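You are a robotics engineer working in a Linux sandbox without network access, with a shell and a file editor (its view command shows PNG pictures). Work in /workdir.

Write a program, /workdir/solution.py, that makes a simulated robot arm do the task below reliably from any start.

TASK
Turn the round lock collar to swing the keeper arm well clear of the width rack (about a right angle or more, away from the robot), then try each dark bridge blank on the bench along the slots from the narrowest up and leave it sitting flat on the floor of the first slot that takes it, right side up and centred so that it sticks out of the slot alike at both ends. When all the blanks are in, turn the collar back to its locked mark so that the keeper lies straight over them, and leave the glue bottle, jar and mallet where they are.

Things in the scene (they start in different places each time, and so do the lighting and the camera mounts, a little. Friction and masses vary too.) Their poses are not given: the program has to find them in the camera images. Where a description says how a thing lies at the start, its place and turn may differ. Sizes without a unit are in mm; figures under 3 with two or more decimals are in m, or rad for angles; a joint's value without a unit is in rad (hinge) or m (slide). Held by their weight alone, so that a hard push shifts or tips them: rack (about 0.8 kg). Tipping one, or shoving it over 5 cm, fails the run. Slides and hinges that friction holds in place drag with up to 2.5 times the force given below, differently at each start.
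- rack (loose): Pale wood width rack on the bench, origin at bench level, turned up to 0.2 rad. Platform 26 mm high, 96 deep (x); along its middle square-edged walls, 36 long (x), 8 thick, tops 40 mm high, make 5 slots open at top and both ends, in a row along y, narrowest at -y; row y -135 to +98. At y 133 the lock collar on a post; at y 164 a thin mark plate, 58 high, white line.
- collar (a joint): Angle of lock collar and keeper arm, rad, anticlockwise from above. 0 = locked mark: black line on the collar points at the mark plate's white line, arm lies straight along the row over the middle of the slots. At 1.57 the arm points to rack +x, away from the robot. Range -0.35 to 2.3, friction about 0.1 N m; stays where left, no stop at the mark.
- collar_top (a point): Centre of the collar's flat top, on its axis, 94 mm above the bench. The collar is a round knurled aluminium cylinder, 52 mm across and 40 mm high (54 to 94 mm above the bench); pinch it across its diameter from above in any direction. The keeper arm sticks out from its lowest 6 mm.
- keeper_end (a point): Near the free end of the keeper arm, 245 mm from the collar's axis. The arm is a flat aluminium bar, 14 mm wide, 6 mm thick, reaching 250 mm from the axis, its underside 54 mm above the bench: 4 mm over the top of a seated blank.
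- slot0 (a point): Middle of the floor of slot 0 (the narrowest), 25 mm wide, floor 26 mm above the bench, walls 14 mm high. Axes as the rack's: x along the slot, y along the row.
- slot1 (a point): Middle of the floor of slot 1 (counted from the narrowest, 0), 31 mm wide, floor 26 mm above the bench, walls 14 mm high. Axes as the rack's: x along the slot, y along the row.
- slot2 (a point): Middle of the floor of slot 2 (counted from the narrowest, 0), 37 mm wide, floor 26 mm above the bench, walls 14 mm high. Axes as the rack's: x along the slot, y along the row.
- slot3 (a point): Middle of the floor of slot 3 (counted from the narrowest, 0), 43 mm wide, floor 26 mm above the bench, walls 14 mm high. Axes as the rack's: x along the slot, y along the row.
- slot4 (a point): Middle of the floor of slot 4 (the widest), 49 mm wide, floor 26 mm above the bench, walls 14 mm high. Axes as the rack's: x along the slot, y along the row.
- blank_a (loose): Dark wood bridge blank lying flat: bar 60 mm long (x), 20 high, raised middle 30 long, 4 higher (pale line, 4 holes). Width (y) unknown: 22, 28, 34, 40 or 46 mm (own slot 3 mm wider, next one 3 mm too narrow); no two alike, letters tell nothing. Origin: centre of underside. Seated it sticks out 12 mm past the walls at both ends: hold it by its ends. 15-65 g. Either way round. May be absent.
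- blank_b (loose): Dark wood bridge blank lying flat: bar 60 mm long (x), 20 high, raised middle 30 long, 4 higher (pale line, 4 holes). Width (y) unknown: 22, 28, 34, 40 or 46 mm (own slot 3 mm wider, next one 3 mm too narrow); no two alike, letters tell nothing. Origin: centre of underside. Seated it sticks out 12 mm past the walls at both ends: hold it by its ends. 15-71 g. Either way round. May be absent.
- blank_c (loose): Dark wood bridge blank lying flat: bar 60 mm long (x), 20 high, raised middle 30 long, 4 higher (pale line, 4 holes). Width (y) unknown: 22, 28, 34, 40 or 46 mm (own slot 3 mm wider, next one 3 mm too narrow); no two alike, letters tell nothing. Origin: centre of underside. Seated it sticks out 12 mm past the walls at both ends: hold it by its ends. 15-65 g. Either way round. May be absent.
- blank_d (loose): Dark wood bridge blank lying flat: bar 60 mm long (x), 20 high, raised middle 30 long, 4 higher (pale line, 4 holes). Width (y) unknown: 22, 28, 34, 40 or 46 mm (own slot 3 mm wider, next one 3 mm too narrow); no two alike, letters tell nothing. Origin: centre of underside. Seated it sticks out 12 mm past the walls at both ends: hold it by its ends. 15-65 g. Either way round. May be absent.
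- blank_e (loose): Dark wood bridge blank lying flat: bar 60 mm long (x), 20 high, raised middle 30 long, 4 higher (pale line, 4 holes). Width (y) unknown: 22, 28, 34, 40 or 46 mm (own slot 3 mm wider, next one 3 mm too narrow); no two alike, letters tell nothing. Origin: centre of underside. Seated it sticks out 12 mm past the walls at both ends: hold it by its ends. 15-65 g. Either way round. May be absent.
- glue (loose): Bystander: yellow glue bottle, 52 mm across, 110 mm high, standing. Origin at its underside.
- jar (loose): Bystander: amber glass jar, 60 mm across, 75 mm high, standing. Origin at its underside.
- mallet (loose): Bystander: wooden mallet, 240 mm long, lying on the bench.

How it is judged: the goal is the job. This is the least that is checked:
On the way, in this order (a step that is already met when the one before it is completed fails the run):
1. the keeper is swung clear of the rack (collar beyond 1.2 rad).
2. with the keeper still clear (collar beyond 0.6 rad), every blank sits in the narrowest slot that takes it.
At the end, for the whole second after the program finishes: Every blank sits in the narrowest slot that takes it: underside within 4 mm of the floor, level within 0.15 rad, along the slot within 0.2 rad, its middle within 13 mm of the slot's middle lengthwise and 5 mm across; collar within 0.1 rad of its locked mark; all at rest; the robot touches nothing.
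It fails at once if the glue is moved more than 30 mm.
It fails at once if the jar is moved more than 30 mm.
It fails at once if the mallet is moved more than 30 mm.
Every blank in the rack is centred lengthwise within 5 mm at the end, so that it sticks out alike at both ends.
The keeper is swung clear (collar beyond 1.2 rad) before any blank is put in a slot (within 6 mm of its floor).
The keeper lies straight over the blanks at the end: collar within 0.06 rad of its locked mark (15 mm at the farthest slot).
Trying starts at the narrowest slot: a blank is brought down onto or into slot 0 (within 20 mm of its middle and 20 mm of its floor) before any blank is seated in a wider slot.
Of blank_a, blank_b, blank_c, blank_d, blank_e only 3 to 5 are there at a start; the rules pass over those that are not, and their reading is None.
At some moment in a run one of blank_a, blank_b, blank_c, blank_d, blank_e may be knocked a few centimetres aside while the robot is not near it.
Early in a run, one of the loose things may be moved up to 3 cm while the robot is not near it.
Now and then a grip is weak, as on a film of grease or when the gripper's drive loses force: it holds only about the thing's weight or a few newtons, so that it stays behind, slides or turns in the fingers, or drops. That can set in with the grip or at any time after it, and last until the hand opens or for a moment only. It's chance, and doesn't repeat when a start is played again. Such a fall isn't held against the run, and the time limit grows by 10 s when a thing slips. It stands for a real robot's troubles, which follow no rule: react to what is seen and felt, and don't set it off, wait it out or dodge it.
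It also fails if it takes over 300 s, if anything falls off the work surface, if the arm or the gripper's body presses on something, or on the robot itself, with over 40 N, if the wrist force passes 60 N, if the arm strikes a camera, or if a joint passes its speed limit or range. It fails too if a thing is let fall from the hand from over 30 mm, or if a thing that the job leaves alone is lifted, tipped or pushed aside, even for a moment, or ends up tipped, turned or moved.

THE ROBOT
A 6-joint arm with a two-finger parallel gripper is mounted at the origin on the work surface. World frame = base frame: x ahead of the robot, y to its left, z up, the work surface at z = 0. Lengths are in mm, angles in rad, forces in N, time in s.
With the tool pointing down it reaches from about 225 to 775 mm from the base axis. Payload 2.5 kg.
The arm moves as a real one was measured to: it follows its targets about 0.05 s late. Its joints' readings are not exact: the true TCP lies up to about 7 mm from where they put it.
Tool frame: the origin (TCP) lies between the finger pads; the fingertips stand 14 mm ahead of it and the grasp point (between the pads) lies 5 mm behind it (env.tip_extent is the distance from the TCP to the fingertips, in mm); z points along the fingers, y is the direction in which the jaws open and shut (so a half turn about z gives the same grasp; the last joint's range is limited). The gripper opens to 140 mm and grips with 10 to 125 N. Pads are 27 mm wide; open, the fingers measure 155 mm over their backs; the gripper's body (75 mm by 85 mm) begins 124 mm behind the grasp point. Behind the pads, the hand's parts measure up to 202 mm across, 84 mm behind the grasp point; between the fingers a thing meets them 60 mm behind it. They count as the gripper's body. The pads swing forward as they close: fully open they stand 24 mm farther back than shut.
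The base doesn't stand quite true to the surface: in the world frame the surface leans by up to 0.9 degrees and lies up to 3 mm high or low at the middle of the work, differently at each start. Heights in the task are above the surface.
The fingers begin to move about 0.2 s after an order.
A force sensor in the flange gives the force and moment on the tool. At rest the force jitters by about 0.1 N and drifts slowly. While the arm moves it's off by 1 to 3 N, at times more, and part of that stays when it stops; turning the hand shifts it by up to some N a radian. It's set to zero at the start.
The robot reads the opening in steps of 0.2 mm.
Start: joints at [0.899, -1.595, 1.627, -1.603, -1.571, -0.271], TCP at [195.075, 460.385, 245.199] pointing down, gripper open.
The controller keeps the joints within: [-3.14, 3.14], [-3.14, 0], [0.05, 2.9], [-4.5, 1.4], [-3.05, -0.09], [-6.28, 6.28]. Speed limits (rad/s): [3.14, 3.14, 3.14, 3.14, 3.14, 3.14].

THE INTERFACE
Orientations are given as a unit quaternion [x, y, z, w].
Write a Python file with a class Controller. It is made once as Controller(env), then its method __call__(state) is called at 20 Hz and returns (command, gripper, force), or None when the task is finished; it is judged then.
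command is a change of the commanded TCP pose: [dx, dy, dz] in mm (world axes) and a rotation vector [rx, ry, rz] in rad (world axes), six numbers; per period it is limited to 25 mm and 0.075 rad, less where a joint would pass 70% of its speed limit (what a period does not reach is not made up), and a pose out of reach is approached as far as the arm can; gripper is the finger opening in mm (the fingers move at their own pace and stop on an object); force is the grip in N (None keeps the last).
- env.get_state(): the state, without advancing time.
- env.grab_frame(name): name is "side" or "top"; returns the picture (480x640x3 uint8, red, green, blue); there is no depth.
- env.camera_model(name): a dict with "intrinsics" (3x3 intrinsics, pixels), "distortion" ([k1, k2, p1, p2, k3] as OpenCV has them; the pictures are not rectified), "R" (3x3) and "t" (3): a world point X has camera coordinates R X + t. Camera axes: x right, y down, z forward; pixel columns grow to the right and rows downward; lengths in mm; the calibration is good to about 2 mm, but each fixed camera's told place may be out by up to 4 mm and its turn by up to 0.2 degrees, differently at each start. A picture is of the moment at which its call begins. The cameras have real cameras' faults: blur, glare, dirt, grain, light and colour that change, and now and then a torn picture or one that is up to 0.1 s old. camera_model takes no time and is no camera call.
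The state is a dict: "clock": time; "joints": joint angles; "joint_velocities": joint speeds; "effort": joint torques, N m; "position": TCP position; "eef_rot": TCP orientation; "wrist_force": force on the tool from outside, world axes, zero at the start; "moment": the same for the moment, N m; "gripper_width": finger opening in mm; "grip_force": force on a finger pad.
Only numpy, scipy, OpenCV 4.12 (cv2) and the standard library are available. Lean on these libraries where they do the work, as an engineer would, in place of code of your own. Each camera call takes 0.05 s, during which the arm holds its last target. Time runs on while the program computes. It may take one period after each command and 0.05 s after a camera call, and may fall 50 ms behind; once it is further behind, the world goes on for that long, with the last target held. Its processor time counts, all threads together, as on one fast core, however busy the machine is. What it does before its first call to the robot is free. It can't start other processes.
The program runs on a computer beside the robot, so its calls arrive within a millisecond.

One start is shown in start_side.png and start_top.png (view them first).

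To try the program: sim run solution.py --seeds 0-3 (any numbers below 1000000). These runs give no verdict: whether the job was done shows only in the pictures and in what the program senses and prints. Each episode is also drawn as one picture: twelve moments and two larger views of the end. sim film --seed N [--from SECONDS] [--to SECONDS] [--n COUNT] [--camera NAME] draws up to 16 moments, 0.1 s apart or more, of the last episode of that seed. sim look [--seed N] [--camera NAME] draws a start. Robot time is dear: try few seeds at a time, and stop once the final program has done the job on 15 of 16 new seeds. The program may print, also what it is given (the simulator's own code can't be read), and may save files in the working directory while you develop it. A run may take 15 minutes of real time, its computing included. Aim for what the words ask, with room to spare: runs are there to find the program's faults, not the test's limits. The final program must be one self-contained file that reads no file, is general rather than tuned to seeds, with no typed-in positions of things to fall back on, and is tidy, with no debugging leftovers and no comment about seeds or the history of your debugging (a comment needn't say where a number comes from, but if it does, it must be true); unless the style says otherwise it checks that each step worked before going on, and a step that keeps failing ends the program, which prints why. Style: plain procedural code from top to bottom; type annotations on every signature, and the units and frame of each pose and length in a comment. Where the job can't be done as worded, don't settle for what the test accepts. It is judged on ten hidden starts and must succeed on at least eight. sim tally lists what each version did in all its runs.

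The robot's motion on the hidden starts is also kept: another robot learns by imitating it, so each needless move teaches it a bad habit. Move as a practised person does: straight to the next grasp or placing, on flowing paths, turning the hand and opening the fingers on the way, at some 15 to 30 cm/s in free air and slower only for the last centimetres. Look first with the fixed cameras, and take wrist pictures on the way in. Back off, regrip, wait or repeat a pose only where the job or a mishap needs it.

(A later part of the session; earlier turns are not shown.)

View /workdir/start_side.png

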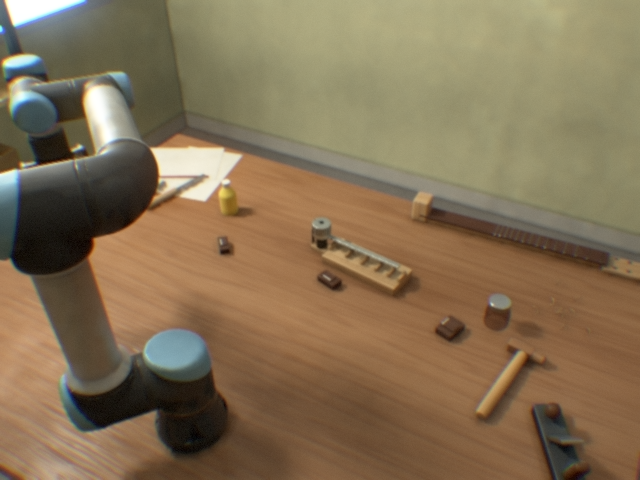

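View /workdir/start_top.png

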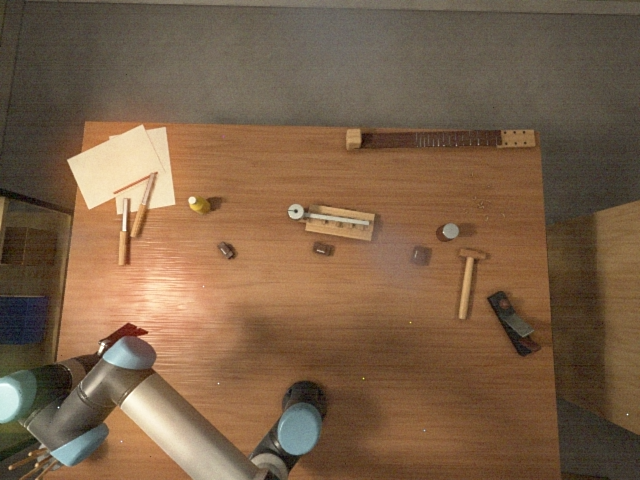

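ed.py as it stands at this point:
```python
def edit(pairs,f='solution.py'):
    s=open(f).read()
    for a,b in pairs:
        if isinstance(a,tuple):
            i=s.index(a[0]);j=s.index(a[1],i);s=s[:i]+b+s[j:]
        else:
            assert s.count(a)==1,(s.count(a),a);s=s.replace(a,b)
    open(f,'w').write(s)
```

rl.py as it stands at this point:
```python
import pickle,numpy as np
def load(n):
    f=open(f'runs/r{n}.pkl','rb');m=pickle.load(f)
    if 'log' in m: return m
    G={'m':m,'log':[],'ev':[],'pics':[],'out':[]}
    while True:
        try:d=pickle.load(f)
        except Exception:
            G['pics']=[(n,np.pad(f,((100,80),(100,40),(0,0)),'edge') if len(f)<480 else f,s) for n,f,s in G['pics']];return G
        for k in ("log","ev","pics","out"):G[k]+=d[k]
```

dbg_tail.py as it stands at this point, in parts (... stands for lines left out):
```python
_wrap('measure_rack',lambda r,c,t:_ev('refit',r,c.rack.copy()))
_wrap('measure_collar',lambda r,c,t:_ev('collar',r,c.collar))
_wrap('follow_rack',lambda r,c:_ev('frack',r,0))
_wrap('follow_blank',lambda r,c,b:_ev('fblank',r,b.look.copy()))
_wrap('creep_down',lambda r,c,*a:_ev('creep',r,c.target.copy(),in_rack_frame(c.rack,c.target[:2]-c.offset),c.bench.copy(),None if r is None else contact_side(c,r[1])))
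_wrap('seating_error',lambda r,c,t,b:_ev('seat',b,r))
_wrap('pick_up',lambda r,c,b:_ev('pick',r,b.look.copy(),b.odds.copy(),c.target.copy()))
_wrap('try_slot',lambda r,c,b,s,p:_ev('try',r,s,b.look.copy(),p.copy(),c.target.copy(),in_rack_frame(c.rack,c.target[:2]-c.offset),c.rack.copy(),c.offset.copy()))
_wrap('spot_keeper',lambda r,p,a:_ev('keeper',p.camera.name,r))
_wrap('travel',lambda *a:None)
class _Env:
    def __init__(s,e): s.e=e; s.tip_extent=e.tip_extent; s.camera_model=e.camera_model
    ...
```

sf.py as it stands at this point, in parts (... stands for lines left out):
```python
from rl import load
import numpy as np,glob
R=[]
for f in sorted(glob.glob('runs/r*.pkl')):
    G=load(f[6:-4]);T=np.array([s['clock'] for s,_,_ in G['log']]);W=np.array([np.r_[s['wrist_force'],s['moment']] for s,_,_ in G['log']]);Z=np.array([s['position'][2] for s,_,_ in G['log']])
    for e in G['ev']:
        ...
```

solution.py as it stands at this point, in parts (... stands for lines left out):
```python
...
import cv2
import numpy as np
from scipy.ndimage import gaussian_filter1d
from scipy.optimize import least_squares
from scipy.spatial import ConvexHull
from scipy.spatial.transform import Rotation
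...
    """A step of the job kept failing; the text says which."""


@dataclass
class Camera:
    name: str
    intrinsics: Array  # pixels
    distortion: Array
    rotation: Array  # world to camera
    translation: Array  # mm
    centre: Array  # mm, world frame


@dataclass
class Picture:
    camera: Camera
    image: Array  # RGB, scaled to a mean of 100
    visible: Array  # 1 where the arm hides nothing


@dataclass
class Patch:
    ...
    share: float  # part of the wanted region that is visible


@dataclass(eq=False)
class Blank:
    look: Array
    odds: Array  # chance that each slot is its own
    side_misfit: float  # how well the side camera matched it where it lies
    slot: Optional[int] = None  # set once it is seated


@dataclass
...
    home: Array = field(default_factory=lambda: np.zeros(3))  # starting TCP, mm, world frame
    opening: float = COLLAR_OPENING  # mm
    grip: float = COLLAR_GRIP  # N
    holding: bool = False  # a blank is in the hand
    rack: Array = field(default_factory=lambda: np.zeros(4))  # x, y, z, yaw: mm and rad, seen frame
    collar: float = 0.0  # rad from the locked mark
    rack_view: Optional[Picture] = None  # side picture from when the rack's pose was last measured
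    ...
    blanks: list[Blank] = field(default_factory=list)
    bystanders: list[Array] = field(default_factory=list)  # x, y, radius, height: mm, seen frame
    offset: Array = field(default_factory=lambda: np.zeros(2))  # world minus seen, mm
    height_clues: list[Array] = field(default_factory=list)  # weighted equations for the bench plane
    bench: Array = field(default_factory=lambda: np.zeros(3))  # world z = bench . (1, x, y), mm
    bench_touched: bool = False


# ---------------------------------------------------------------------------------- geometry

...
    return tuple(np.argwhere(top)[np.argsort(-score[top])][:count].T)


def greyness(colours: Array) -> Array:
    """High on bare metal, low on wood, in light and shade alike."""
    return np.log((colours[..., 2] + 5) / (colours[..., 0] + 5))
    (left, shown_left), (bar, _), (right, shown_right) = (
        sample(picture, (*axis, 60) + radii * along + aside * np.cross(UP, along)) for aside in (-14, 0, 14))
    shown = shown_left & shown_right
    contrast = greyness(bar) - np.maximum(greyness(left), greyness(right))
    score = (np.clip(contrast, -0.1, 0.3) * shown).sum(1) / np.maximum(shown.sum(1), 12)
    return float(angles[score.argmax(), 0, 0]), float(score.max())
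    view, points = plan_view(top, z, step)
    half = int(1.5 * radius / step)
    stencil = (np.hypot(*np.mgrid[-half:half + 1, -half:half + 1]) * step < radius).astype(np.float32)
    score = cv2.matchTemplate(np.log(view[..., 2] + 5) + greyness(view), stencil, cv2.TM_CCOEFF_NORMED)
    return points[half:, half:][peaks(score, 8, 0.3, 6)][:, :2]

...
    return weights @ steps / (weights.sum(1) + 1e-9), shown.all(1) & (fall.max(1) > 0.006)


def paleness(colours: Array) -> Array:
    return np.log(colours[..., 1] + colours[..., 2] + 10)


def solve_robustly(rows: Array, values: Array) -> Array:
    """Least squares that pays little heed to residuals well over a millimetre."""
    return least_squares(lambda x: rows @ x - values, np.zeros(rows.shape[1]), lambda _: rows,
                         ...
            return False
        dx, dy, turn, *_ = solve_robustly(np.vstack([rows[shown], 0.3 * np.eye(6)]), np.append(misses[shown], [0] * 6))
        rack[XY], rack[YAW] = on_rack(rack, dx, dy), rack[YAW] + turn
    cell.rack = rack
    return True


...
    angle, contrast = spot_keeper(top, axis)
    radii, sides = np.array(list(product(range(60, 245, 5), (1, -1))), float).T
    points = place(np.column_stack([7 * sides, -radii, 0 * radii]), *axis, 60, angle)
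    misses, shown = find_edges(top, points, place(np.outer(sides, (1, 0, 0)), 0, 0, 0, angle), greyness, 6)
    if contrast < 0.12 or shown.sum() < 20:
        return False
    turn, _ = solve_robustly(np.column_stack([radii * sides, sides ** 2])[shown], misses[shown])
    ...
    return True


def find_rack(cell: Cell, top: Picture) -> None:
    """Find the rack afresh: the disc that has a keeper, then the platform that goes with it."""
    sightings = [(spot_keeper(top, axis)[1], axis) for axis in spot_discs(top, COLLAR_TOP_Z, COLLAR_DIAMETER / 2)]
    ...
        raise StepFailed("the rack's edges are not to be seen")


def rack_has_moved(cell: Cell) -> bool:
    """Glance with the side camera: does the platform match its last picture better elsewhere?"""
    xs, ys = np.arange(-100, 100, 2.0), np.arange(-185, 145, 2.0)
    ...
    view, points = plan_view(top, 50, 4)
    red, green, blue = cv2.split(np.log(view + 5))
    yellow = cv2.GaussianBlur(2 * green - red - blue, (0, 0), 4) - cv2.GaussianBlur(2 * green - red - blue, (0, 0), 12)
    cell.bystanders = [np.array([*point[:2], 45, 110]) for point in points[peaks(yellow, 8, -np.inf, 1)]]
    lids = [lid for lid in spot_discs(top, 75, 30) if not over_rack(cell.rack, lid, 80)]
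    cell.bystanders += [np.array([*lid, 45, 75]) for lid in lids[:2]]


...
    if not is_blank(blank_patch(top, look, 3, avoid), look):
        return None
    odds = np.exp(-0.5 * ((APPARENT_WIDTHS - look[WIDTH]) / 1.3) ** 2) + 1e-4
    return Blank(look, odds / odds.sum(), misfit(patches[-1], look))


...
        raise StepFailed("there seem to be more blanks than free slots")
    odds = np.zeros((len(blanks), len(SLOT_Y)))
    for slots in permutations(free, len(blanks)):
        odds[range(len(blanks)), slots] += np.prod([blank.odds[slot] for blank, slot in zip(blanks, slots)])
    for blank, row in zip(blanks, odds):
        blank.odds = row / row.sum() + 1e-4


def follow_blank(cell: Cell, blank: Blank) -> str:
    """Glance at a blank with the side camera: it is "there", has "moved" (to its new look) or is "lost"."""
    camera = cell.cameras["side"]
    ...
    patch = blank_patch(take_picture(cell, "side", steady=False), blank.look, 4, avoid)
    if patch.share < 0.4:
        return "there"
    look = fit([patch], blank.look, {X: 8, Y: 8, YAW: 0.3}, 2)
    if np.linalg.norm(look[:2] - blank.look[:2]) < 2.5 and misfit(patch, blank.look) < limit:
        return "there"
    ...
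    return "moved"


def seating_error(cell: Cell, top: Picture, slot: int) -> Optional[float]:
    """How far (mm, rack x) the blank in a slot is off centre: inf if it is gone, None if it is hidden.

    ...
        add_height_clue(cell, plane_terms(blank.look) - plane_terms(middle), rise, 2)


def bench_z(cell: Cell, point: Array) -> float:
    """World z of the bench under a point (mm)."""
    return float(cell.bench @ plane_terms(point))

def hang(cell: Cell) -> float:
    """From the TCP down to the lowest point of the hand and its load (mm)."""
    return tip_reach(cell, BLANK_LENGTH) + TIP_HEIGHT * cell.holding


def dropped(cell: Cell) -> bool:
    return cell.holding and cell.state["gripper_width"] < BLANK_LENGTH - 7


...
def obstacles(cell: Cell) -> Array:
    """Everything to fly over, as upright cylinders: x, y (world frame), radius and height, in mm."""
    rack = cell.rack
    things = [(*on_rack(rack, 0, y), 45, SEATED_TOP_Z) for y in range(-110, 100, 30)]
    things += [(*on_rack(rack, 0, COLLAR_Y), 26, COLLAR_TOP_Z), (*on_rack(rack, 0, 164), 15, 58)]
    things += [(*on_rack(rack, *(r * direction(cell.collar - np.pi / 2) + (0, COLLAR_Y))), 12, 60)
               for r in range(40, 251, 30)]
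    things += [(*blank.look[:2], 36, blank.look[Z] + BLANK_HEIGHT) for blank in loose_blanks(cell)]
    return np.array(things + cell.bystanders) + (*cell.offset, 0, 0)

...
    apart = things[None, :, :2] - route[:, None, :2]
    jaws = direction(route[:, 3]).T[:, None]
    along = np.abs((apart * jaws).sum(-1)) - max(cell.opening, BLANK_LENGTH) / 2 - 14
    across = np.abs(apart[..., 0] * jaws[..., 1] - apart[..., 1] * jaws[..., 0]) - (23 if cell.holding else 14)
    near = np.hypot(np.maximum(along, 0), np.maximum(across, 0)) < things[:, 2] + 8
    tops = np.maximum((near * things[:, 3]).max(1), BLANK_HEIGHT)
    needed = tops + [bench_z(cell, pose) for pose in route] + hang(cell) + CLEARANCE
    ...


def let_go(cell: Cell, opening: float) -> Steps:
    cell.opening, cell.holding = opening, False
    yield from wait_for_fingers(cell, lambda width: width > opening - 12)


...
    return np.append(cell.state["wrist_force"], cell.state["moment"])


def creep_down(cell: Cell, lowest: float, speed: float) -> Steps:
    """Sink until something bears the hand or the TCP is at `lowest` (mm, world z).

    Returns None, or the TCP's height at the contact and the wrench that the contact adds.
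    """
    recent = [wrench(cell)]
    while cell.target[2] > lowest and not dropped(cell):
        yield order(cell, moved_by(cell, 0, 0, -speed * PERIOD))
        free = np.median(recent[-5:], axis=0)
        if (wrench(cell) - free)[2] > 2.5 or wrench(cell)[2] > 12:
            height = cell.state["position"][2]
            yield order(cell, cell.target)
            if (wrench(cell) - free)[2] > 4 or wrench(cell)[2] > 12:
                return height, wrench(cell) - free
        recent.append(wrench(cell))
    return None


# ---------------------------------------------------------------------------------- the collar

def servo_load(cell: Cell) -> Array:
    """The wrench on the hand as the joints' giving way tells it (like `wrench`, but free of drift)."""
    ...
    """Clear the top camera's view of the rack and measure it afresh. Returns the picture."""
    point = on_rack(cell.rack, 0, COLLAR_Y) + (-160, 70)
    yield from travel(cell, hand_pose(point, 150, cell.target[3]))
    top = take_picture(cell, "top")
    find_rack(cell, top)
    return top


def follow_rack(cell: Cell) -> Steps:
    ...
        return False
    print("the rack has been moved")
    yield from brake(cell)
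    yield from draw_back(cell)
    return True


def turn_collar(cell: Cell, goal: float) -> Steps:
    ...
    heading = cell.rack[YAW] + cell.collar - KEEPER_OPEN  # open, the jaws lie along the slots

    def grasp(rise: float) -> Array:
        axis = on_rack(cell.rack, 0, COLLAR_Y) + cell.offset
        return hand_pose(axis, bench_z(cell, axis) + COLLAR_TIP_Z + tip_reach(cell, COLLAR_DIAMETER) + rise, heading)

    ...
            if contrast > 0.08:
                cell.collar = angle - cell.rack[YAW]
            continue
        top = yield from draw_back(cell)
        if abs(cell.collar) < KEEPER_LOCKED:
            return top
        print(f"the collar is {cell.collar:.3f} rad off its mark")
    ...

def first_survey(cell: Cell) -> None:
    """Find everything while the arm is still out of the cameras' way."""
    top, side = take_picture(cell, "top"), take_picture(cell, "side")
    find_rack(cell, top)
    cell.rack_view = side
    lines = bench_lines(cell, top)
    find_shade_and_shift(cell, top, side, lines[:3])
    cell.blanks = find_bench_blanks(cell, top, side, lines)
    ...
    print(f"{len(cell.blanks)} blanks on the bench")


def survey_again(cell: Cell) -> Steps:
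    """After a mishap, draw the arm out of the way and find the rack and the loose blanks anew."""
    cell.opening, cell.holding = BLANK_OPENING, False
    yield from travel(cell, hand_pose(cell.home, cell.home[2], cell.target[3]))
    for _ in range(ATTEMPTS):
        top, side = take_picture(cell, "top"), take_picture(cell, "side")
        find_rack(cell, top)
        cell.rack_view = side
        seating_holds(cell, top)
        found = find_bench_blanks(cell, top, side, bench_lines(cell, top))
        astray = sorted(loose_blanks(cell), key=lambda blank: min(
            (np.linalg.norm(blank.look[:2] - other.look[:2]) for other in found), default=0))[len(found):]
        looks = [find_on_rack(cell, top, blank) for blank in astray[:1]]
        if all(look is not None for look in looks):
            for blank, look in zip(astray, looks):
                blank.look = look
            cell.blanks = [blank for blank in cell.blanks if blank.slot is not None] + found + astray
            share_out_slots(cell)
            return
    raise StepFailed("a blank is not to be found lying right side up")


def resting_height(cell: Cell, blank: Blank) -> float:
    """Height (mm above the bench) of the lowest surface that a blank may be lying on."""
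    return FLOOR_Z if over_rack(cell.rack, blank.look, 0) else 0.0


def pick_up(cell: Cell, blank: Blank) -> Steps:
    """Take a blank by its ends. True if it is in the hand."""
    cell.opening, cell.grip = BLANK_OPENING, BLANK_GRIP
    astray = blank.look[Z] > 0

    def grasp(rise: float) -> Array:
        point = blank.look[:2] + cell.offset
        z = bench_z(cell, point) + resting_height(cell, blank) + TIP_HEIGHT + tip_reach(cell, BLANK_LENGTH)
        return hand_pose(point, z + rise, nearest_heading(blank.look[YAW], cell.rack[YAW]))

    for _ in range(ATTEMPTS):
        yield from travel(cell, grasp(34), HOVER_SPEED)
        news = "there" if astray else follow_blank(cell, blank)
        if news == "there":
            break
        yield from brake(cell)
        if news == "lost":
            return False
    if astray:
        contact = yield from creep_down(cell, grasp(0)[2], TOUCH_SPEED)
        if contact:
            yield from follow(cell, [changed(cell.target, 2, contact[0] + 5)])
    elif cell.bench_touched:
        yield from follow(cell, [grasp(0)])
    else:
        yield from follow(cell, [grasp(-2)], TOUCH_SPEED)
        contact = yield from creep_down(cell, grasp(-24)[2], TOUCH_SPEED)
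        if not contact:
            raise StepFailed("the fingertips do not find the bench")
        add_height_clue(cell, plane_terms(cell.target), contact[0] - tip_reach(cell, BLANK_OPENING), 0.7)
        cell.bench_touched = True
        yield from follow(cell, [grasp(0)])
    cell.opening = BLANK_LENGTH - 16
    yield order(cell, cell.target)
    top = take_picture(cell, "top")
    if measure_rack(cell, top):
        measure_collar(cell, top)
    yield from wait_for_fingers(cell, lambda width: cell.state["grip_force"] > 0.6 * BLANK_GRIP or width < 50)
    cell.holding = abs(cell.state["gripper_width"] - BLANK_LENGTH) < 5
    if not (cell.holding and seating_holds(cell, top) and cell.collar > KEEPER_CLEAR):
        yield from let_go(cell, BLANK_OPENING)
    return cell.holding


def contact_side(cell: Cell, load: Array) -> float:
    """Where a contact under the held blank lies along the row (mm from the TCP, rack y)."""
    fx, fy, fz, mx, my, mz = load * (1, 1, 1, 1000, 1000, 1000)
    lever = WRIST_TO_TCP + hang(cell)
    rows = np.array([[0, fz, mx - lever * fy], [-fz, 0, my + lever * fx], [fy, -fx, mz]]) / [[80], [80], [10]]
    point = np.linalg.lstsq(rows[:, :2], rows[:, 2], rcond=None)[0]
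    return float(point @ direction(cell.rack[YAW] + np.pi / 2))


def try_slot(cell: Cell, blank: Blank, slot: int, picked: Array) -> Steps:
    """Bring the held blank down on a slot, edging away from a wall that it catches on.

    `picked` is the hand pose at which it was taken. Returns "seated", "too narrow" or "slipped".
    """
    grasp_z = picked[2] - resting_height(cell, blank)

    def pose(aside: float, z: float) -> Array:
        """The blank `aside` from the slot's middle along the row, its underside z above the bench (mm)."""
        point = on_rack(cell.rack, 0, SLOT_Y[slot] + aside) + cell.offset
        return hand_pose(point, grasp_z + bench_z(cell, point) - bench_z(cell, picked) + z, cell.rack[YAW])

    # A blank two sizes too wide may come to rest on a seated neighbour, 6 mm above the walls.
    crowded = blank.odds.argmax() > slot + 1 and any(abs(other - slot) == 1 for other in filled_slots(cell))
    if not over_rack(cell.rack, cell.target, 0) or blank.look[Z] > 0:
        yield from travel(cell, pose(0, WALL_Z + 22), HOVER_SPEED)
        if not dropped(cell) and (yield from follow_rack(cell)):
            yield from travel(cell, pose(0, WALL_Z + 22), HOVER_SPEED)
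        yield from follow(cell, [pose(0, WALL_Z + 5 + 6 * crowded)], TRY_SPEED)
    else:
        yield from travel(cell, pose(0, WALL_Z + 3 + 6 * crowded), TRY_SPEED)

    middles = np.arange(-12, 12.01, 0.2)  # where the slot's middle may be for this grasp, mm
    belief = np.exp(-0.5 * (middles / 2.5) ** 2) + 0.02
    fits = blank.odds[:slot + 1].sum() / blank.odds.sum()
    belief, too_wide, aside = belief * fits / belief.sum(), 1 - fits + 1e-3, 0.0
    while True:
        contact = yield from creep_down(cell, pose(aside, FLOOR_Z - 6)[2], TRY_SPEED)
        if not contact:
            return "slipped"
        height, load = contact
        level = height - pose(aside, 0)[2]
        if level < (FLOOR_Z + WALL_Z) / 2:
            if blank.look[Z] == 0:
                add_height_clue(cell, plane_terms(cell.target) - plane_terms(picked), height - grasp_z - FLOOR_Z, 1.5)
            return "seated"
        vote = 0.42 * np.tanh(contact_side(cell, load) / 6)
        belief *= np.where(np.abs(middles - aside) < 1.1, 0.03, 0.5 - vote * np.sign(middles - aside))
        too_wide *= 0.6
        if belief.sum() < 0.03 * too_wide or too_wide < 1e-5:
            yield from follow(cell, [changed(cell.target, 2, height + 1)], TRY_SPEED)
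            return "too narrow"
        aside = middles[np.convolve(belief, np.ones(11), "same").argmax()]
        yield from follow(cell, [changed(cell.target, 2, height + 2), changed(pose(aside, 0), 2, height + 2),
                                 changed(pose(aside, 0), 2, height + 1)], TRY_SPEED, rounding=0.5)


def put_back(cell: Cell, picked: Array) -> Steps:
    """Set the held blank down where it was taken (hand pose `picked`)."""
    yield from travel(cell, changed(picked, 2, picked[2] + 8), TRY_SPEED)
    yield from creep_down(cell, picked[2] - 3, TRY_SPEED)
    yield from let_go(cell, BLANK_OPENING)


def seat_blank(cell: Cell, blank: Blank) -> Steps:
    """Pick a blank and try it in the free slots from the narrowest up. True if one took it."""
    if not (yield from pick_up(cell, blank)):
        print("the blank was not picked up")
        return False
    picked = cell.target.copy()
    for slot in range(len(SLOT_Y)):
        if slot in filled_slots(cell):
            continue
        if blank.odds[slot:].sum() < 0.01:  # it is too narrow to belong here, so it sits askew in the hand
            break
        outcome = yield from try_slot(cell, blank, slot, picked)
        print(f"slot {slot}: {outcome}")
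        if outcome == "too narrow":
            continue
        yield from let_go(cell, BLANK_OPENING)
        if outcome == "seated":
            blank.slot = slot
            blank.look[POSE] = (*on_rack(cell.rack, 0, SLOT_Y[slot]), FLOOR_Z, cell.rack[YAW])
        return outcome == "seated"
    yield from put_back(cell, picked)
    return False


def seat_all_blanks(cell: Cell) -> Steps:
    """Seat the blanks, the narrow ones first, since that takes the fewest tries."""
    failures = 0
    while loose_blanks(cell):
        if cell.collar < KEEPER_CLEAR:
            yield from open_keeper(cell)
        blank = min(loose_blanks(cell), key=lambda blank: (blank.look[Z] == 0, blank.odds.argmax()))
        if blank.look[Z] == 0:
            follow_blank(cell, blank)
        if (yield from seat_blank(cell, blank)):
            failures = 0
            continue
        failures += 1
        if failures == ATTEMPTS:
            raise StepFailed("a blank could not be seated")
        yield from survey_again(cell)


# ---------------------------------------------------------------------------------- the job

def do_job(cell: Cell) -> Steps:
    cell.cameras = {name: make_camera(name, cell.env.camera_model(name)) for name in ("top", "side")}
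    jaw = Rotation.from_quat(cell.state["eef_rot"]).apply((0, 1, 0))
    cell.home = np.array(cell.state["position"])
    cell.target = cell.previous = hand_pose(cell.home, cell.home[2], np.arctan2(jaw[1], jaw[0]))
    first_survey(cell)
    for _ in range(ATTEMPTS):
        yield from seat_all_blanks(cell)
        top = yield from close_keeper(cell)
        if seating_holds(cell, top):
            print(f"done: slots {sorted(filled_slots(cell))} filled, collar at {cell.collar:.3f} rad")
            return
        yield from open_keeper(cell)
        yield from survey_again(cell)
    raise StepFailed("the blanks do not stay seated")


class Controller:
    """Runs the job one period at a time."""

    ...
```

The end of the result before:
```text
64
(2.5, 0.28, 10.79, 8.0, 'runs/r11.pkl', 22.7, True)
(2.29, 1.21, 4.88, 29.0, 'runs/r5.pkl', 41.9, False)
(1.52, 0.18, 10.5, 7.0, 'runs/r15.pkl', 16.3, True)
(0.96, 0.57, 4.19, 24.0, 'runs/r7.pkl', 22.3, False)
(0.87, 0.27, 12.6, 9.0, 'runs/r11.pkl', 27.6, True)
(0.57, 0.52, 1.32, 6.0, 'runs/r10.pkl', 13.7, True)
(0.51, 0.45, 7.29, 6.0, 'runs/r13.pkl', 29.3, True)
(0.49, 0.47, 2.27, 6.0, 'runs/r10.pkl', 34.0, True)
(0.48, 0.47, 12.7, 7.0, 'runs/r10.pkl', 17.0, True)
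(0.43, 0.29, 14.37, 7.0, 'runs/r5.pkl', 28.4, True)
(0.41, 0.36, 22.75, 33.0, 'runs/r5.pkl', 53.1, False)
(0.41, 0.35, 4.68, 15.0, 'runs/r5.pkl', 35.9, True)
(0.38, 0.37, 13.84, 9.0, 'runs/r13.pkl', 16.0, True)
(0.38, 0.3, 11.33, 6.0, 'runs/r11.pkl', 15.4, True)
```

```bash
cd /workdir; python3 - <<'E'
from ed import edit
edit([
("""    slot: Optional[int] = None  # set once it is seated
""","""    spot: Array  # x, y, z, yaw where it was first found on the bench: mm and rad, seen frame
    first_slot: int = 0  # narrower slots have already refused it
    slot: Optional[int] = None  # set while it is seated
"""),
("misfit(patches[-1], look))","misfit(patches[-1], look), look[POSE].copy())"),
("    holding: bool = False  # a blank is in the hand\n","    held: float = 0.0  # mm between the pads of the blank in the hand, 0 if there is none\n"),
("    height_clues:","    trim: float = 0.0  # mm along the slots, learnt from how the seated blanks came to lie\n    height_clues:"),
("    bench_touched: bool = False\n","    bench_touched: bool = False\n    floor_touched: bool = False\n"),
("TIP_HEIGHT * cell.holding","(TIP_HEIGHT if cell.held else 0)"),
("""cell.holding and cell.state["gripper_width"] < BLANK_LENGTH - 7""","""cell.held > 0 and cell.state["gripper_width"] < cell.held - 8"""),
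("(23 if cell.holding else 14)","(23 if cell.held else 14)"),
("< things[:, 2] + 8","< things[:, 2] + 20"),
("cell.opening, cell.holding = opening, False","cell.opening, cell.held = opening, 0.0"),
("width > opening - 12","width > opening - 10"),
("    things = [(*on_rack(rack, 0, y), 45, SEATED_TOP_Z) for y in range(-110, 100, 30)]\n","    things = [(*on_rack(rack, 0, y), 30, WALL_Z) for y in range(-120, 100, 30)]\n    things += [(*on_rack(rack, 0, SLOT_Y[slot]), 25, SEATED_TOP_Z) for slot in filled_slots(cell)]\n"),
("    things += [(*blank.look[:2], 36,","    things += [(*blank.look[:2], 30,"),
("np.array([*point[:2], 45, 110])","np.array([*point[:2], 40, 110])"),("np.array([*lid, 45, 75])","np.array([*lid, 40, 75])"),
(("def greyness","# -----"),'''def paleness(colours: Array) -> Array:
    """Tells the rack and the collar from the bench."""
    return np.log(colours[..., 1] + colours[..., 2] + 10)


def metalness(colours: Array) -> Array:
    """High on bare metal, low on wood, in light and shade alike."""
    return np.log(colours[..., 2] + 5) - 0.6 * np.log(colours[..., 0] + 5)


def darkness(colours: Array) -> Array:
    """Tells the blanks from the rack."""
    return -np.log(colours[..., 0] + 5)


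'''),
("""def paleness(colours: Array) -> Array:
    return np.log(colours[..., 1] + colours[..., 2] + 10)


""",""),
("contrast = greyness(bar) - np.maximum(greyness(left), greyness(right))","contrast = metalness(bar) - np.maximum(metalness(left), metalness(right))"),
("np.log(view[..., 2] + 5) + greyness(view)","metalness(view)"),
("angle), greyness, 6)","angle), metalness, 6)"),
("if contrast < 0.12 or shown","if contrast < 0.08 or shown"),
("    cell.rack = rack\n    return True","    if np.mean(np.abs(misses[shown]) < 2.5) < 0.6:\n        return False\n    cell.rack = rack\n    return True"),
(("def find_rack","def rack_has_moved"),'''def find_rack(cell: Cell, top: Picture) -> bool:
    """Find the rack afresh: the disc that has a keeper, then the platform that goes with it."""
    axes = [*spot_discs(top, COLLAR_TOP_Z, COLLAR_DIAMETER / 2), on_rack(cell.rack, 0, COLLAR_Y)]
    axis = max(axes, key=lambda axis: spot_keeper(top, axis)[1])
    yaws = np.arange(-0.6, 0.6, 0.01)
    rim = [(sign * x, y, FLOOR_Z) for x in (42, 54) for sign in (-1, 1) for y in range(-260, -40, 8)]
    colours, shown = sample(top, np.array([place(rim, *axis, 0, yaw) for yaw in yaws]))
    (inside, outside), (inside_shown, outside_shown) = np.split(paleness(colours), 2, 1), np.split(shown, 2, 1)
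    yaw = yaws[(np.clip(inside - outside, -0.2, 0.2) * inside_shown * outside_shown).mean(1).argmax()]
    cell.rack = np.append(place((0, -COLLAR_Y, 0), *axis, 0, yaw), yaw)
    return measure_rack(cell, top) and measure_collar(cell, top)


def look_at_rack(cell: Cell) -> Picture:
    """Take top pictures until the rack is found in one, and return that one."""
    for _ in range(ATTEMPTS):
        top = take_picture(cell, "top")
        if find_rack(cell, top):
            return top
    raise StepFailed("the rack and its keeper are not to be made out")


'''),
(("def follow_blank","    look = fit([patch], blank.look, {X: 8"),'''def follow_blank(cell: Cell, blank: Blank, side: Picture) -> str:
    """Check a blank in a side picture: it is "there", has "moved" (to its new look) or is "lost"."""
    camera = side.camera
    others = [other for other in loose_blanks(cell) if other is not blank]
    avoid = rack_solids(cell) + [footprint(camera, other.look, 6) for other in others]
    limit = 1.5 * blank.side_misfit + 0.08
    patch = blank_patch(side, blank.look, 4, avoid)
    if patch.share < 0.5 or blank.look[Z] > 0:
        return "there"
'''),
(("def seating_error","# -----"),'''def follow_blanks(cell: Cell, blanks: list[Blank]) -> set[str]:
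    """Glance at some blanks with the side camera; returns what `follow_blank` says of them."""
    side = take_picture(cell, "side", steady=False)
    return {follow_blank(cell, blank, side) for blank in blanks}


def seating_error(cell: Cell, top: Picture, slot: int) -> Optional[float]:
    """How far (mm, rack x) the blank in a slot is off centre: inf if it is gone, None if it is hidden.

    This goes by the blank's far end, where its dark top meets the pale platform.
    """
    ys = SLOT_Y[slot] + np.linspace(-0.3, 0.3, 7) * APPARENT_WIDTHS[slot]
    rows = place([[(x, y, FLOOR_Z + 20) for y in ys] for x in (BLANK_LENGTH / 2, -20, 20, 38)], *cell.rack)
    colours, shown = sample(top, rows)
    if not shown.all():
        return None
    misses, found = find_edges(top, rows[0], place([(1, 0, 0)] * len(ys), 0, 0, 0, cell.rack[YAW]), darkness, 9)
    _, near, far, beyond = np.median(darkness(colours), axis=1)
    return float(np.median(misses)) if found.sum() > 3 and min(near, far) > beyond + 0.06 else np.inf


def check_seating(cell: Cell, top: Picture) -> list[Blank]:
    """The seated blanks that show to be gone or off centre; they count as loose again."""
    displaced, errors = [], []
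    for blank in cell.blanks:
        error = None if blank.slot is None else seating_error(cell, top, blank.slot)
        if error is not None and abs(error) < 9:
            errors.append(error - blank.trim)
        if error is not None and abs(error) > 4:
            print(f"the blank in slot {blank.slot} is not where it should be")
            blank.slot = None
            displaced.append(blank)
    if errors:
        cell.trim = -0.7 * float(np.median(errors))
    return displaced


def find_on_rack(cell: Cell, top: Picture, blank: Blank) -> bool:
    """Look for a blank that lies astray on the rack: a pale line on dark wood that no seated one explains.

    Its new look has z = FLOOR_Z if it has only slid along its own slot, and WALL_Z if it may lie anyhow.
    """
    own, width = blank.odds.argmax(), APPARENT_WIDTHS[blank.odds.argmax()]
    platform = sample(top, place([[(x, y, FLOOR_Z) for y in range(-130, 95, 5)] for x in (-42, 42)], *cell.rack))[0]
    face = [(x, y * width, 20) for x in (-25, -20, -8, 0, 8, 20, 25) for y in (-0.4, -0.2, 0, 0.2, 0.4)]
    edge = [(x, y * (width / 2 + 4), 20) for x in range(-24, 25, 6) for y in (-1, 1)]
    edge += [(x, y * width, 20) for x in (-35, 35) for y in (-0.3, 0, 0.3)]
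    found = []
    for line in spot_lines(top, SEATED_TOP_Z):
        x, y = in_rack_frame(cell.rack, line)
        along_slots = abs(nearest_heading(line[2] - cell.rack[YAW], 0)) < 0.2 and abs(x) < 12
        if not over_rack(cell.rack, line, 30) or (along_slots and any(
                abs(y - SLOT_Y[slot]) < APPARENT_WIDTHS[slot] / 2 + 1 for slot in filled_slots(cell))):
            continue
        looks = [look for turn in np.arange(-0.12, 0.13, 0.04)
                 for look in looks_from_line(line + (0, 0, turn), FLOOR_Z, [width], cell.shade, (0, 1))]
        inside, outside = (darkness(sample(top, np.array([place(points, *look[POSE]) for look in looks]))[0])
                           for points in (face, edge))
        best = (np.percentile(inside, 25, axis=1) + inside.mean(1) - outside.mean(1)).argmax()
        stripe = sample(top, place([[(x, 0, 0) for x in range(-8, 9, 4)]], *line[:2], SEATED_TOP_Z, line[2]))[0]
        depth = np.percentile(inside[best], 25) - np.median(darkness(platform))
        whiteness = np.median(metalness(stripe)) - np.median(metalness(platform))
        found.append((depth + 2 * whiteness, looks[best]))
    score, look = max(found, key=lambda item: item[0], default=(0, None))
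    if score < 0.3:
        return False
    x, y = in_rack_frame(cell.rack, look)
    in_own_slot = (blank.odds[own] == 1 and abs(y - SLOT_Y[own]) < 4 and abs(x) < 46
                   and abs(nearest_heading(look[YAW] - cell.rack[YAW], 0)) < 0.25)
    if in_own_slot and abs(x) < 24:
        look[POSE] = (*on_rack(cell.rack, x, SLOT_Y[own]), FLOOR_Z, cell.rack[YAW])
    blank.look = changed(look, Z, FLOOR_Z if in_own_slot else WALL_Z)
    return True


def fingers_fit(cell: Cell, blank: Blank, heading: float, opening: float) -> bool:
    """Whether the fingers, this far open (mm), can come down round a blank without meeting anything."""
    camera = cell.cameras["top"]
    solids = [footprint(camera, other.look) for other in loose_blanks(cell) if other is not blank]
    solids += [place(solid, *cell.rack) for solid in (box(-48, 48, -135, 98, 0, 0), box(-30, 30, 98, 168, 0, 0))]
    outlines = [cv2.convexHull(solid[:, :2].astype(np.float32)) for solid in solids]
    reach = opening / 2 + 13
    hand = cv2.convexHull(place(box(-reach, reach, -16, 16, 0, 0), *blank.look[:3], heading)[:, :2].astype(np.float32))
    return all(cv2.intersectConvexConvex(hand, outline)[0] <= 0 for outline in outlines)


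'''),
("    first_slot: int = 0","    trim: float = 0.0  # the cell's trim when it was seated, mm\n    first_slot: int = 0"),
("        blank.odds = row / row.sum() + 1e-4","        if blank.odds.max() < 1:\n            blank.odds = 0.999 * row / row.sum() + 1e-4"),
("""        odds[range(len(blanks)), slots] += np.prod([blank.odds[slot] for""","""        odds[range(len(blanks)), slots] += np.prod([blank.odds[slot] + 1e-9 for"""),
(("def creep_down","# ------"),'''def creep_down(cell: Cell, lowest: float, speed: float) -> Steps:
    """Sink until something bears the hand (returns that Contact) or the TCP is at `lowest` (mm, world z)."""
    recent, heights = [wrench(cell)], [cell.state["position"][2]]
    while cell.target[2] > lowest and not dropped(cell):
        yield order(cell, moved_by(cell, 0, 0, -speed * PERIOD))
        free, height = np.median(recent[-5:], axis=0), cell.state["position"][2]
        if (wrench(cell) - free)[2] > 2.5 or wrench(cell)[2] > 12:
            yield order(cell, cell.target)
            if (wrench(cell) - free)[2] > 4 or wrench(cell)[2] > 12:
                return Contact(height, wrench(cell) - free, True)
        recent.append(wrench(cell))
        heights.append(height)
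        if cell.held and len(recent) > 6:  # a weak grip lets the blank slide, so the force stays small
            rise = recent[-3:] - np.median(recent[-9:-3], axis=0)
            if rise[:, 2].min() > 0.5 and (rise[:, 2] + 3 * np.hypot(rise[:, 3], rise[:, 4])).min() > 0.9:
                return Contact(heights[-3], rise.mean(0), False)
    return None


'''),
("@dataclass(eq=False)",'''@dataclass
class Contact:
    height: float  # of the TCP when it began, mm, world frame
    load: Array  # force and moment that it adds, world axes
    firm: bool


@dataclass(eq=False)'''),
("""    top = take_picture(cell, "top")
    find_rack(cell, top)
    return top
""","""    return look_at_rack(cell)
"""),
("    yield from draw_back(cell)\n    return True","    yield from draw_back(cell)\n    cell.rack_view = take_picture(cell, \"side\", steady=False)\n    return True"),
("""    top, side = take_picture(cell, "top"), take_picture(cell, "side")
    find_rack(cell, top)
    cell.rack_view = side
    lines""","""    side = cell.rack_view = take_picture(cell, "side")
    top = look_at_rack(cell)
    lines"""),
(("def survey_again","def contact_side"),'''def survey_again(cell: Cell) -> Steps:
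    """After a mishap, draw the arm out of the way and find the rack and the loose blanks anew."""
    cell.opening, cell.held = BLANK_OPENING, 0.0
    yield from travel(cell, hand_pose(cell.home, cell.home[2], cell.target[3]))
    for _ in range(ATTEMPTS):
        side = cell.rack_view = take_picture(cell, "side")
        top = look_at_rack(cell)
        check_seating(cell, top)
        known, found = loose_blanks(cell), find_bench_blanks(cell, top, side, bench_lines(cell, top))
        costs = [[np.linalg.norm(old.look[XY] - new.look[XY]) - 40 * np.log(old.odds @ new.odds + 1e-3)
                  for new in found] for old in known]
        pairs = list(zip(*linear_sum_assignment(np.reshape(costs, (len(known), len(found))))))
        for old, new in pairs:
            known[old].look, known[old].side_misfit = found[new].look, found[new].side_misfit
        missing = [blank for k, blank in enumerate(known) if k not in dict(pairs)]
        if not missing or find_on_rack(cell, top, missing[0]):
            cell.blanks += [blank for k, blank in enumerate(found) if k not in dict(pairs).values()]
            share_out_slots(cell)
            return
    raise StepFailed("a blank is not to be found lying right side up")


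def resting_height(cell: Cell, blank: Blank) -> float:
    """Height (mm above the bench) of the lowest surface that a blank may be lying on."""
    return FLOOR_Z if over_rack(cell.rack, blank.look, 0) else 0.0


def reach_for(cell: Cell, blank: Blank, crosswise: bool) -> Steps:
    """Bring the open fingers down round a blank's ends, or its sides. False if it is not found."""
    span = APPARENT_WIDTHS[blank.odds.argmax()] + 1 if crosswise else BLANK_LENGTH

    def grasp(rise: float) -> Array:
        point = to_world(cell, blank.look)
        z = bench_z(cell, point) + resting_height(cell, blank) + TIP_HEIGHT + tip_reach(cell, span) + rise
        return hand_pose(point, z, nearest_heading(blank.look[YAW] + crosswise * np.pi / 2, cell.rack[YAW]))

    for _ in range(ATTEMPTS):
        roomy = blank.look[Z] == 0 and fingers_fit(cell, blank, grasp(0)[3], span + 20)
        cell.opening, cell.grip = span + (20 if roomy else 12), BLANK_GRIP
        yield from travel(cell, grasp(34 + (blank.look[Z] == WALL_Z) * 14), HOVER_SPEED)
        news = follow_blanks(cell, [other for other in loose_blanks(cell)
                                    if np.linalg.norm(other.look[XY] - blank.look[XY]) < 130])
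        if news == {"there"}:
            break
        yield from brake(cell)
        if "lost" in news or not (crosswise or can_take_by_ends(cell, blank)):
            return False
    if not roomy:  # feel the way down past whatever is near
        yield from follow(cell, [grasp(20)], TOUCH_SPEED)
        contact = yield from creep_down(cell, grasp(0)[2], TOUCH_SPEED)
        if contact:
            yield from follow(cell, [changed(cell.target, 2, contact.height + 3)])
    elif cell.bench_touched:
        yield from follow(cell, [grasp(0)])
    else:
        yield from follow(cell, [grasp(-2)], TOUCH_SPEED)
        contact = yield from creep_down(cell, grasp(-24)[2], TOUCH_SPEED)
        if not contact:
            raise StepFailed("the fingertips do not find the bench")
        add_height_clue(cell, plane_terms(cell.target), contact.height - tip_reach(cell, cell.opening), 0.7)
        cell.bench_touched = True
        yield from follow(cell, [grasp(0)])
    return True


def can_take_by_ends(cell: Cell, blank: Blank) -> bool:
    """False for a blank that has been knocked to where its ends are out of reach."""
    return (blank.look[Z] > 0 or np.linalg.norm(blank.look[XY] - blank.spot[XY]) < 8
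            or fingers_fit(cell, blank, blank.look[YAW], BLANK_LENGTH + 12))


def pick_up(cell: Cell, blank: Blank, crosswise: bool) -> Steps:
    """Grip a blank, looking over the rack while the fingers close. True if all is ready to lift it."""
    if not (yield from reach_for(cell, blank, crosswise)):
        return False
    span = APPARENT_WIDTHS[blank.odds.argmax()] + 1 if crosswise else BLANK_LENGTH
    cell.opening = span - 16
    yield order(cell, cell.target)
    top = take_picture(cell, "top")
    displaced = []
    if measure_rack(cell, top):
        measure_collar(cell, top)
        displaced = check_seating(cell, top)
    in_the_way = [other for other in displaced if not find_on_rack(cell, top, other) or other.look[Z] != FLOOR_Z]
    yield from wait_for_fingers(cell, lambda width: cell.state["grip_force"] > 0.6 * BLANK_GRIP or width < span - 10)
    if abs(cell.state["gripper_width"] - span) < 6 and not in_the_way and cell.collar > KEEPER_CLEAR:
        cell.held = span
        return True
    yield from let_go(cell, span + 14)
    return False


'''),
(("def try_slot","# -------"),'''def try_slot(cell: Cell, blank: Blank, slot: int, picked: Array) -> Steps:
    """Bring the held blank down on a slot, edging away from a wall that it catches on.

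    `picked` is the hand pose at which it was taken. Returns "seated", "too narrow" or "slipped".
    """
    above_underside = picked[2] - bench_z(cell, picked) - blank.look[Z]

    def pose(aside: float, z: float) -> Array:
        """The blank `aside` from the slot's middle along the row, its underside z above the bench (mm)."""
        point = to_world(cell, on_rack(cell.rack, cell.trim, SLOT_Y[slot] + aside))
        return hand_pose(point, bench_z(cell, point) + z + above_underside, cell.rack[YAW])

    # A blank two sizes too wide may come to rest on a seated neighbour, 6 mm above the walls.
    crowded = blank.odds.argmax() > slot + 1 and any(abs(other - slot) == 1 for other in filled_slots(cell))
    first_touch = WALL_Z + 6 * crowded
    if not filled_slots(cell) and not over_rack(cell.rack, cell.target, 0):
        yield from travel(cell, pose(0, first_touch + 22), HOVER_SPEED)
        if not dropped(cell) and (yield from follow_rack(cell)):
            yield from travel(cell, pose(0, first_touch + 22), HOVER_SPEED)
        yield from follow(cell, [pose(0, first_touch + 6)], TRY_SPEED)
    else:
        yield from travel(cell, pose(0, first_touch + 5), TRY_SPEED)

    middles = np.arange(-12, 12.01, 0.2)  # where the slot's middle may be for this grasp, mm
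    belief = np.exp(-0.5 * (middles / 2.5) ** 2) + 0.02
    fits = blank.odds[:slot + 1].sum() / blank.odds.sum()
    belief, too_wide = belief * fits / belief.sum(), 1 - fits + 1e-3
    aside, wall_level, leeway = 0.0, WALL_Z, 4.5 if cell.floor_touched else 6.0
    while True:
        contact = yield from creep_down(cell, pose(aside, FLOOR_Z - leeway - 2)[2], TRY_SPEED)
        if not contact:
            return "slipped"
        level = contact.height - pose(aside, 0)[2]
        if abs(level - FLOOR_Z) < leeway or (contact.firm and abs(wall_level - level - WALL_Z + FLOOR_Z) < 2):
            if blank.look[Z] == 0 and contact.firm:
                add_height_clue(cell, plane_terms(cell.target) - plane_terms(picked),
                                contact.height - picked[2] - FLOOR_Z, 1.5)
                cell.floor_touched = True
            return "seated"
        if level < WALL_Z - leeway or not contact.firm:
            return "slipped"
        wall_level = level
        vote = 0.42 * np.tanh(contact_side(cell, contact.load) / 6)
        belief *= np.where(np.abs(middles - aside) < 1.1, 0.03, 0.5 - vote * np.sign(middles - aside))
        too_wide *= 0.6
        if belief.sum() < 0.03 * too_wide or too_wide < 1e-5:
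            return "too narrow"
        aside = middles[np.convolve(belief, np.ones(11), "same").argmax()]
        lifted = [changed(point, 2, contact.height + rise)
                  for point, rise in ((cell.target, 2), (pose(aside, 0), 2), (pose(aside, 0), 1))]
        yield from follow(cell, lifted, TRY_SPEED, rounding=0.5)


def set_down(cell: Cell, blank: Blank, crosswise: bool) -> Steps:
    """Stand the held blank where it was first found, feeling for the bench, and let go."""
    point = to_world(cell, blank.spot)
    z = bench_z(cell, point) + hang(cell)
    heading = nearest_heading(blank.spot[YAW] + crosswise * np.pi / 2, cell.target[3])
    yield from travel(cell, hand_pose(point, z + 12, heading), TOUCH_SPEED)
    yield from creep_down(cell, z - 14, TOUCH_SPEED)
    blank.look[XY], blank.look[Z] = cell.target[:2] - point + blank.spot[XY], 0
    yield from let_go(cell, cell.held + 16)


def seat_blank(cell: Cell, blank: Blank) -> Steps:
    """Pick a blank and try it in the free slots from the narrowest up.

    Returns "seated", "left behind" if it stayed where it lay, or "look again" after any other end.
    """
    crosswise = not can_take_by_ends(cell, blank)
    if not (yield from pick_up(cell, blank, crosswise)):
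        return "look again"
    picked = cell.target.copy()
    slots = [slot for slot in range(blank.first_slot, len(SLOT_Y)) if slot not in filled_slots(cell)
             and blank.odds[slot:].sum() > 0.01]
    outcome = "to be set down"
    for slot in [] if crosswise or blank.look[Z] == WALL_Z else slots:
        blank.first_slot = slot
        outcome = yield from try_slot(cell, blank, slot, picked)
        print(f"slot {slot}: {outcome}")
        if outcome != "too narrow":
            break
    if outcome == "seated":
        blank.slot, blank.trim, blank.odds = slot, cell.trim, np.eye(len(SLOT_Y))[slot]
        blank.look[POSE] = (*on_rack(cell.rack, 0, SLOT_Y[slot]), FLOOR_Z, cell.rack[YAW])
        yield from let_go(cell, BLANK_OPENING)
        return "seated"
    if outcome == "too narrow":  # no slot that could be its own took it, so the tries are not to be trusted
        blank.first_slot = int(np.argmax(blank.odds > 1e-3))
    if not dropped(cell):
        yield from set_down(cell, blank, crosswise)
        return "look again"
    print("the blank has slipped out of the fingers")
    yield from let_go(cell, BLANK_OPENING)
    straight_down = np.linalg.norm(cell.target[:2] - picked[:2]) < 20 and blank.look[Z] == 0
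    return "left behind" if straight_down else "look again"


def seat_all_blanks(cell: Cell) -> Steps:
    """Seat the blanks: any on the rack first, then the narrow ones, since that takes the fewest tries."""
    setbacks = 0
    while loose_blanks(cell):
        if cell.collar < KEEPER_CLEAR:
            yield from open_keeper(cell)
        follow_blanks(cell, loose_blanks(cell))
        blank = min(loose_blanks(cell),
                    key=lambda blank: (blank.look[Z] == 0, not can_take_by_ends(cell, blank), blank.odds.argmax()))
        outcome = yield from seat_blank(cell, blank)
        setbacks = 0 if outcome == "seated" else setbacks + 1
        if setbacks > ATTEMPTS:
            raise StepFailed("a blank could not be seated")
        if outcome == "look again":
            yield from survey_again(cell)


'''),
("        if seating_holds(cell, top):","        if not check_seating(cell, top):"),
("import least_squares","import least_squares, linear_sum_assignment"),
("        axis = on_rack(cell.rack, 0, COLLAR_Y) + cell.offset","        axis = to_world(cell, on_rack(cell.rack, 0, COLLAR_Y))"),
("def bench_z",'''def to_world(cell: Cell, point: Array) -> Array:
    """World x, y of a seen-frame point (mm)."""
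    return point[:2] + cell.offset


def bench_z'''),
])
edit([("r[1])))\n_wrap('seating","r.load)))\n_wrap('seating"),("_ev('creep',r,","_ev('creep',None if r is None else (r.height,r.load,r.firm),"),("lambda r,c,b:_ev('fblank'","lambda r,c,b,*a:_ev('fblank'"),("lambda r,c,b:_ev('pick'","lambda r,c,b,*a:_ev('pick'"),
("_wrap('travel'","_wrap('find_on_rack',lambda r,c,t,b:_ev('onrack',r,b.look.copy(),in_rack_frame(c.rack,b.look)))\n_wrap('travel'")],'dbg_tail.py')
E
cat > o4.py <<'E'
# replay top pictures through the rack / seating / on-rack readers
import sys,glob,numpy as np,solution as S
from solution import *
from rl import load
np.set_printoptions(precision=2,suppress=True,linewidth=220)
def pics(n):
    G=load(n);cam=S.make_camera('top',G['m']['top']);T=[p for p in G['pics'] if p[0]=='top']
    for i in range(0,len(T)-2,3):
        fr=T[i:i+3];im=np.median([f[1]*(100/f[1].mean()) for f in fr],0).astype(np.float32);t=fr[0][2]['clock']
        R=[e for e in G['ev'] if e[1]=='refit' and e[0]<=t+1e-6]
        yield t,Picture(cam,im,unhidden(cam,fr[0][2])),R[-1][3],[e[3] for e in G['ev'] if e[1]=='try' and e[2]=='seated' and e[0]<t]
if __name__=='__main__':
  for f in sorted(glob.glob('runs/r*.pkl')):
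    out=[]
    for t,pic,rack,fs in pics(f[6:-4]):
        c=Cell(None);c.rack=rack.copy();ok=measure_rack(c,pic);k=spot_keeper(pic,on_rack(c.rack,0,133))[1];m=[]
        for s in fs if ok else []:
            ys=SLOT_Y[s]+np.linspace(-.3,.3,7)*APPARENT_WIDTHS[s];col,sh=sample(pic,place([[(x,y,46) for y in ys] for x in(-20,20,38)],*c.rack))
            d=np.median(darkness(col),1)
            if sh.all(): m.append(min(d[:2])-d[2])
        out.append('%d k%.2f%s'%(ok,k,' m%.2f'%min(m) if m else ''))
    print(f[6:-4],' | '.join(out))
E
export OMP_NUM_THREADS=1 OPENBLAS_NUM_THREADS=1; python3 o4.py; python3 off.py 'data/s*.pkl' | cut -c1-150; mkdir -p old; cp runs/r*.pkl old/
```

```text
10 1 k0.30 | 1 k0.30 | 1 k0.30 m0.78 | 1 k0.30 m0.70 | 1 k0.30 m0.42
11 1 k0.28 | 1 k0.30 | 1 k0.30 m0.43 | 1 k0.30 m0.60 | 1 k0.30 m0.38 | 1 k0.30 m0.41 | 1 k0.27 m0.05
12 1 k0.30 | 1 k0.30 | 1 k0.30 m-0.20 | 1 k0.30 m-0.18 | 1 k0.30 m-0.19 | 1 k0.30 m-0.14 | 1 k0.30 m-0.19
13 1 k0.30 | 1 k0.30 | 1 k0.30 m0.65 | 1 k0.30 m0.64 | 1 k0.30 m0.64
14 1 k0.30 | 1 k0.30 | 1 k0.30 m0.57 | 1 k0.30 m0.59 | 1 k0.30 m0.68
15 1 k0.30 | 1 k0.30 | 1 k0.30 m0.67 | 1 k0.30 m0.63 | 1 k0.30 m0.67
5 1 k0.30 | 1 k0.30 | 1 k0.30 m0.71 | 1 k0.30 m0.65 | 1 k0.30 m0.60 | 1 k0.30 m0.61 | 1 k0.30 m0.60 | 0 k0.22 | 1 k0.30 m0.65
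7 1 k0.30 | 1 k0.30 | 1 k0.30 m0.66 | 1 k0.30 m0.64 | 0 k0.30 | 1 k0.30 m0.62 | 1 k0.30 m0.62 | 1 k0.30 m0.62 | 1 k0.30 m0.63 | 1 k0.30 m0.62
s0 1.7s rack [682.  -98.3] -0.200 -0.052 side [-8.3 -2.5] 0.00 | w [20.9 25.9 33.4 36.1 42.1] p 1.00 sm 0.05 | lean [-1.5  6.9] by [ 712  400  667 -40
s1 1.9s rack [634.7  63.6] 0.177 0.187 side [ -1.5 -11.3] 0.00 | w [19.2 27.4 32.4 35.6 42.3] p 1.00 sm 0.06 | lean [-1.9 -0.1] by [ 708  404  631 -36
s10 1.1s rack [ 680.7 -106.4] -0.147 0.009 side [-1.8  6.5] 0.00 | w [32.6 40.  43.5] p 1.00 sm 0.07 | lean [-1.9  5.5] by [ 712  412  622 -398]
s11 1.7s rack [ 560.2 -118.8] -0.185 -0.106 side [3.5 1.4] 0.00 | w [22.1 25.3 29.7 37.2 42.9] p 1.00 sm 0.06 | lean [ 0.1 -2.8] by [ 452 -488  667 -4
s2 1.7s rack [653.7  82.7] -0.168 0.024 side [-0.1  5.5] 0.00 | w [21.3 27.4 33.  40.3 43.2] p 1.00 sm 0.10 | lean [0.3 6.9] by [ 712  352  601 -386]
s3 1.9s rack [563.2  80.8] 0.040 0.100 side [-5.5 -2.7] 0.00 | w [22.5 28.5 32.5 37.9 44.2] p 1.00 sm 0.11 | lean [ 2.2 -1.4] by [ 632  356  655 -392]
s4 1.5s rack [648.5  -4.6] -0.174 0.149 side [0.1 2.8] 0.00 | w [20.8 27.3 34.7 37.7 41.7] p 1.00 sm 0.08 | lean [-1.8 -3.2] by [ 600  384  649 -368]
s5 1.6s rack [695.8  -7. ] -0.092 -0.058 side [ 0.6 -0.5] 0.00 | w [20.6 27.  32.6 39.1 44.3] p 1.00 sm 0.20 | lean [1.1 9.4] by [ 624  416  652 -356]
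s6 1.5s rack [585.3 -32.8] -0.051 0.179 side [9.  5.2] 0.00 | w [19.9 26.9 31.4] p 1.00 sm 0.06 | lean [0.  4.6] by [ 620  428  676 -380]
s7 1.4s rack [673.9  -0.3] -0.110 0.029 side [-0.   6.6] 0.00 | w [19.  27.5 33.6 40.7] p 0.94 sm 0.04 | lean [0.2 7.7] by [ 672  316  667 -386]
s8 1.3s rack [591.9 -67.1] 0.112 -0.144 side [-4.7 -5.2] 0.00 | w [25.6 31.8 38.5 43.1] p 0.99 sm 0.05 | lean [-0.8 -3.5] by [ 664  352  604 -383]
s9 1.4s rack [688.5  47.8] 0.108 0.078 side [-11.3   3.6] 0.00 | w [28.1 30.2 40.4] p 0.97 sm 0.05 | lean [-1.9 -7. ] by [ 632  376  685 -416]
accepted worst [0.17 0.17 0.18 0.22 0.25] [0.78 0.78 0.78 0.86 0.88] [0.24 0.58 0.58 0.59 0.61]
[]
```

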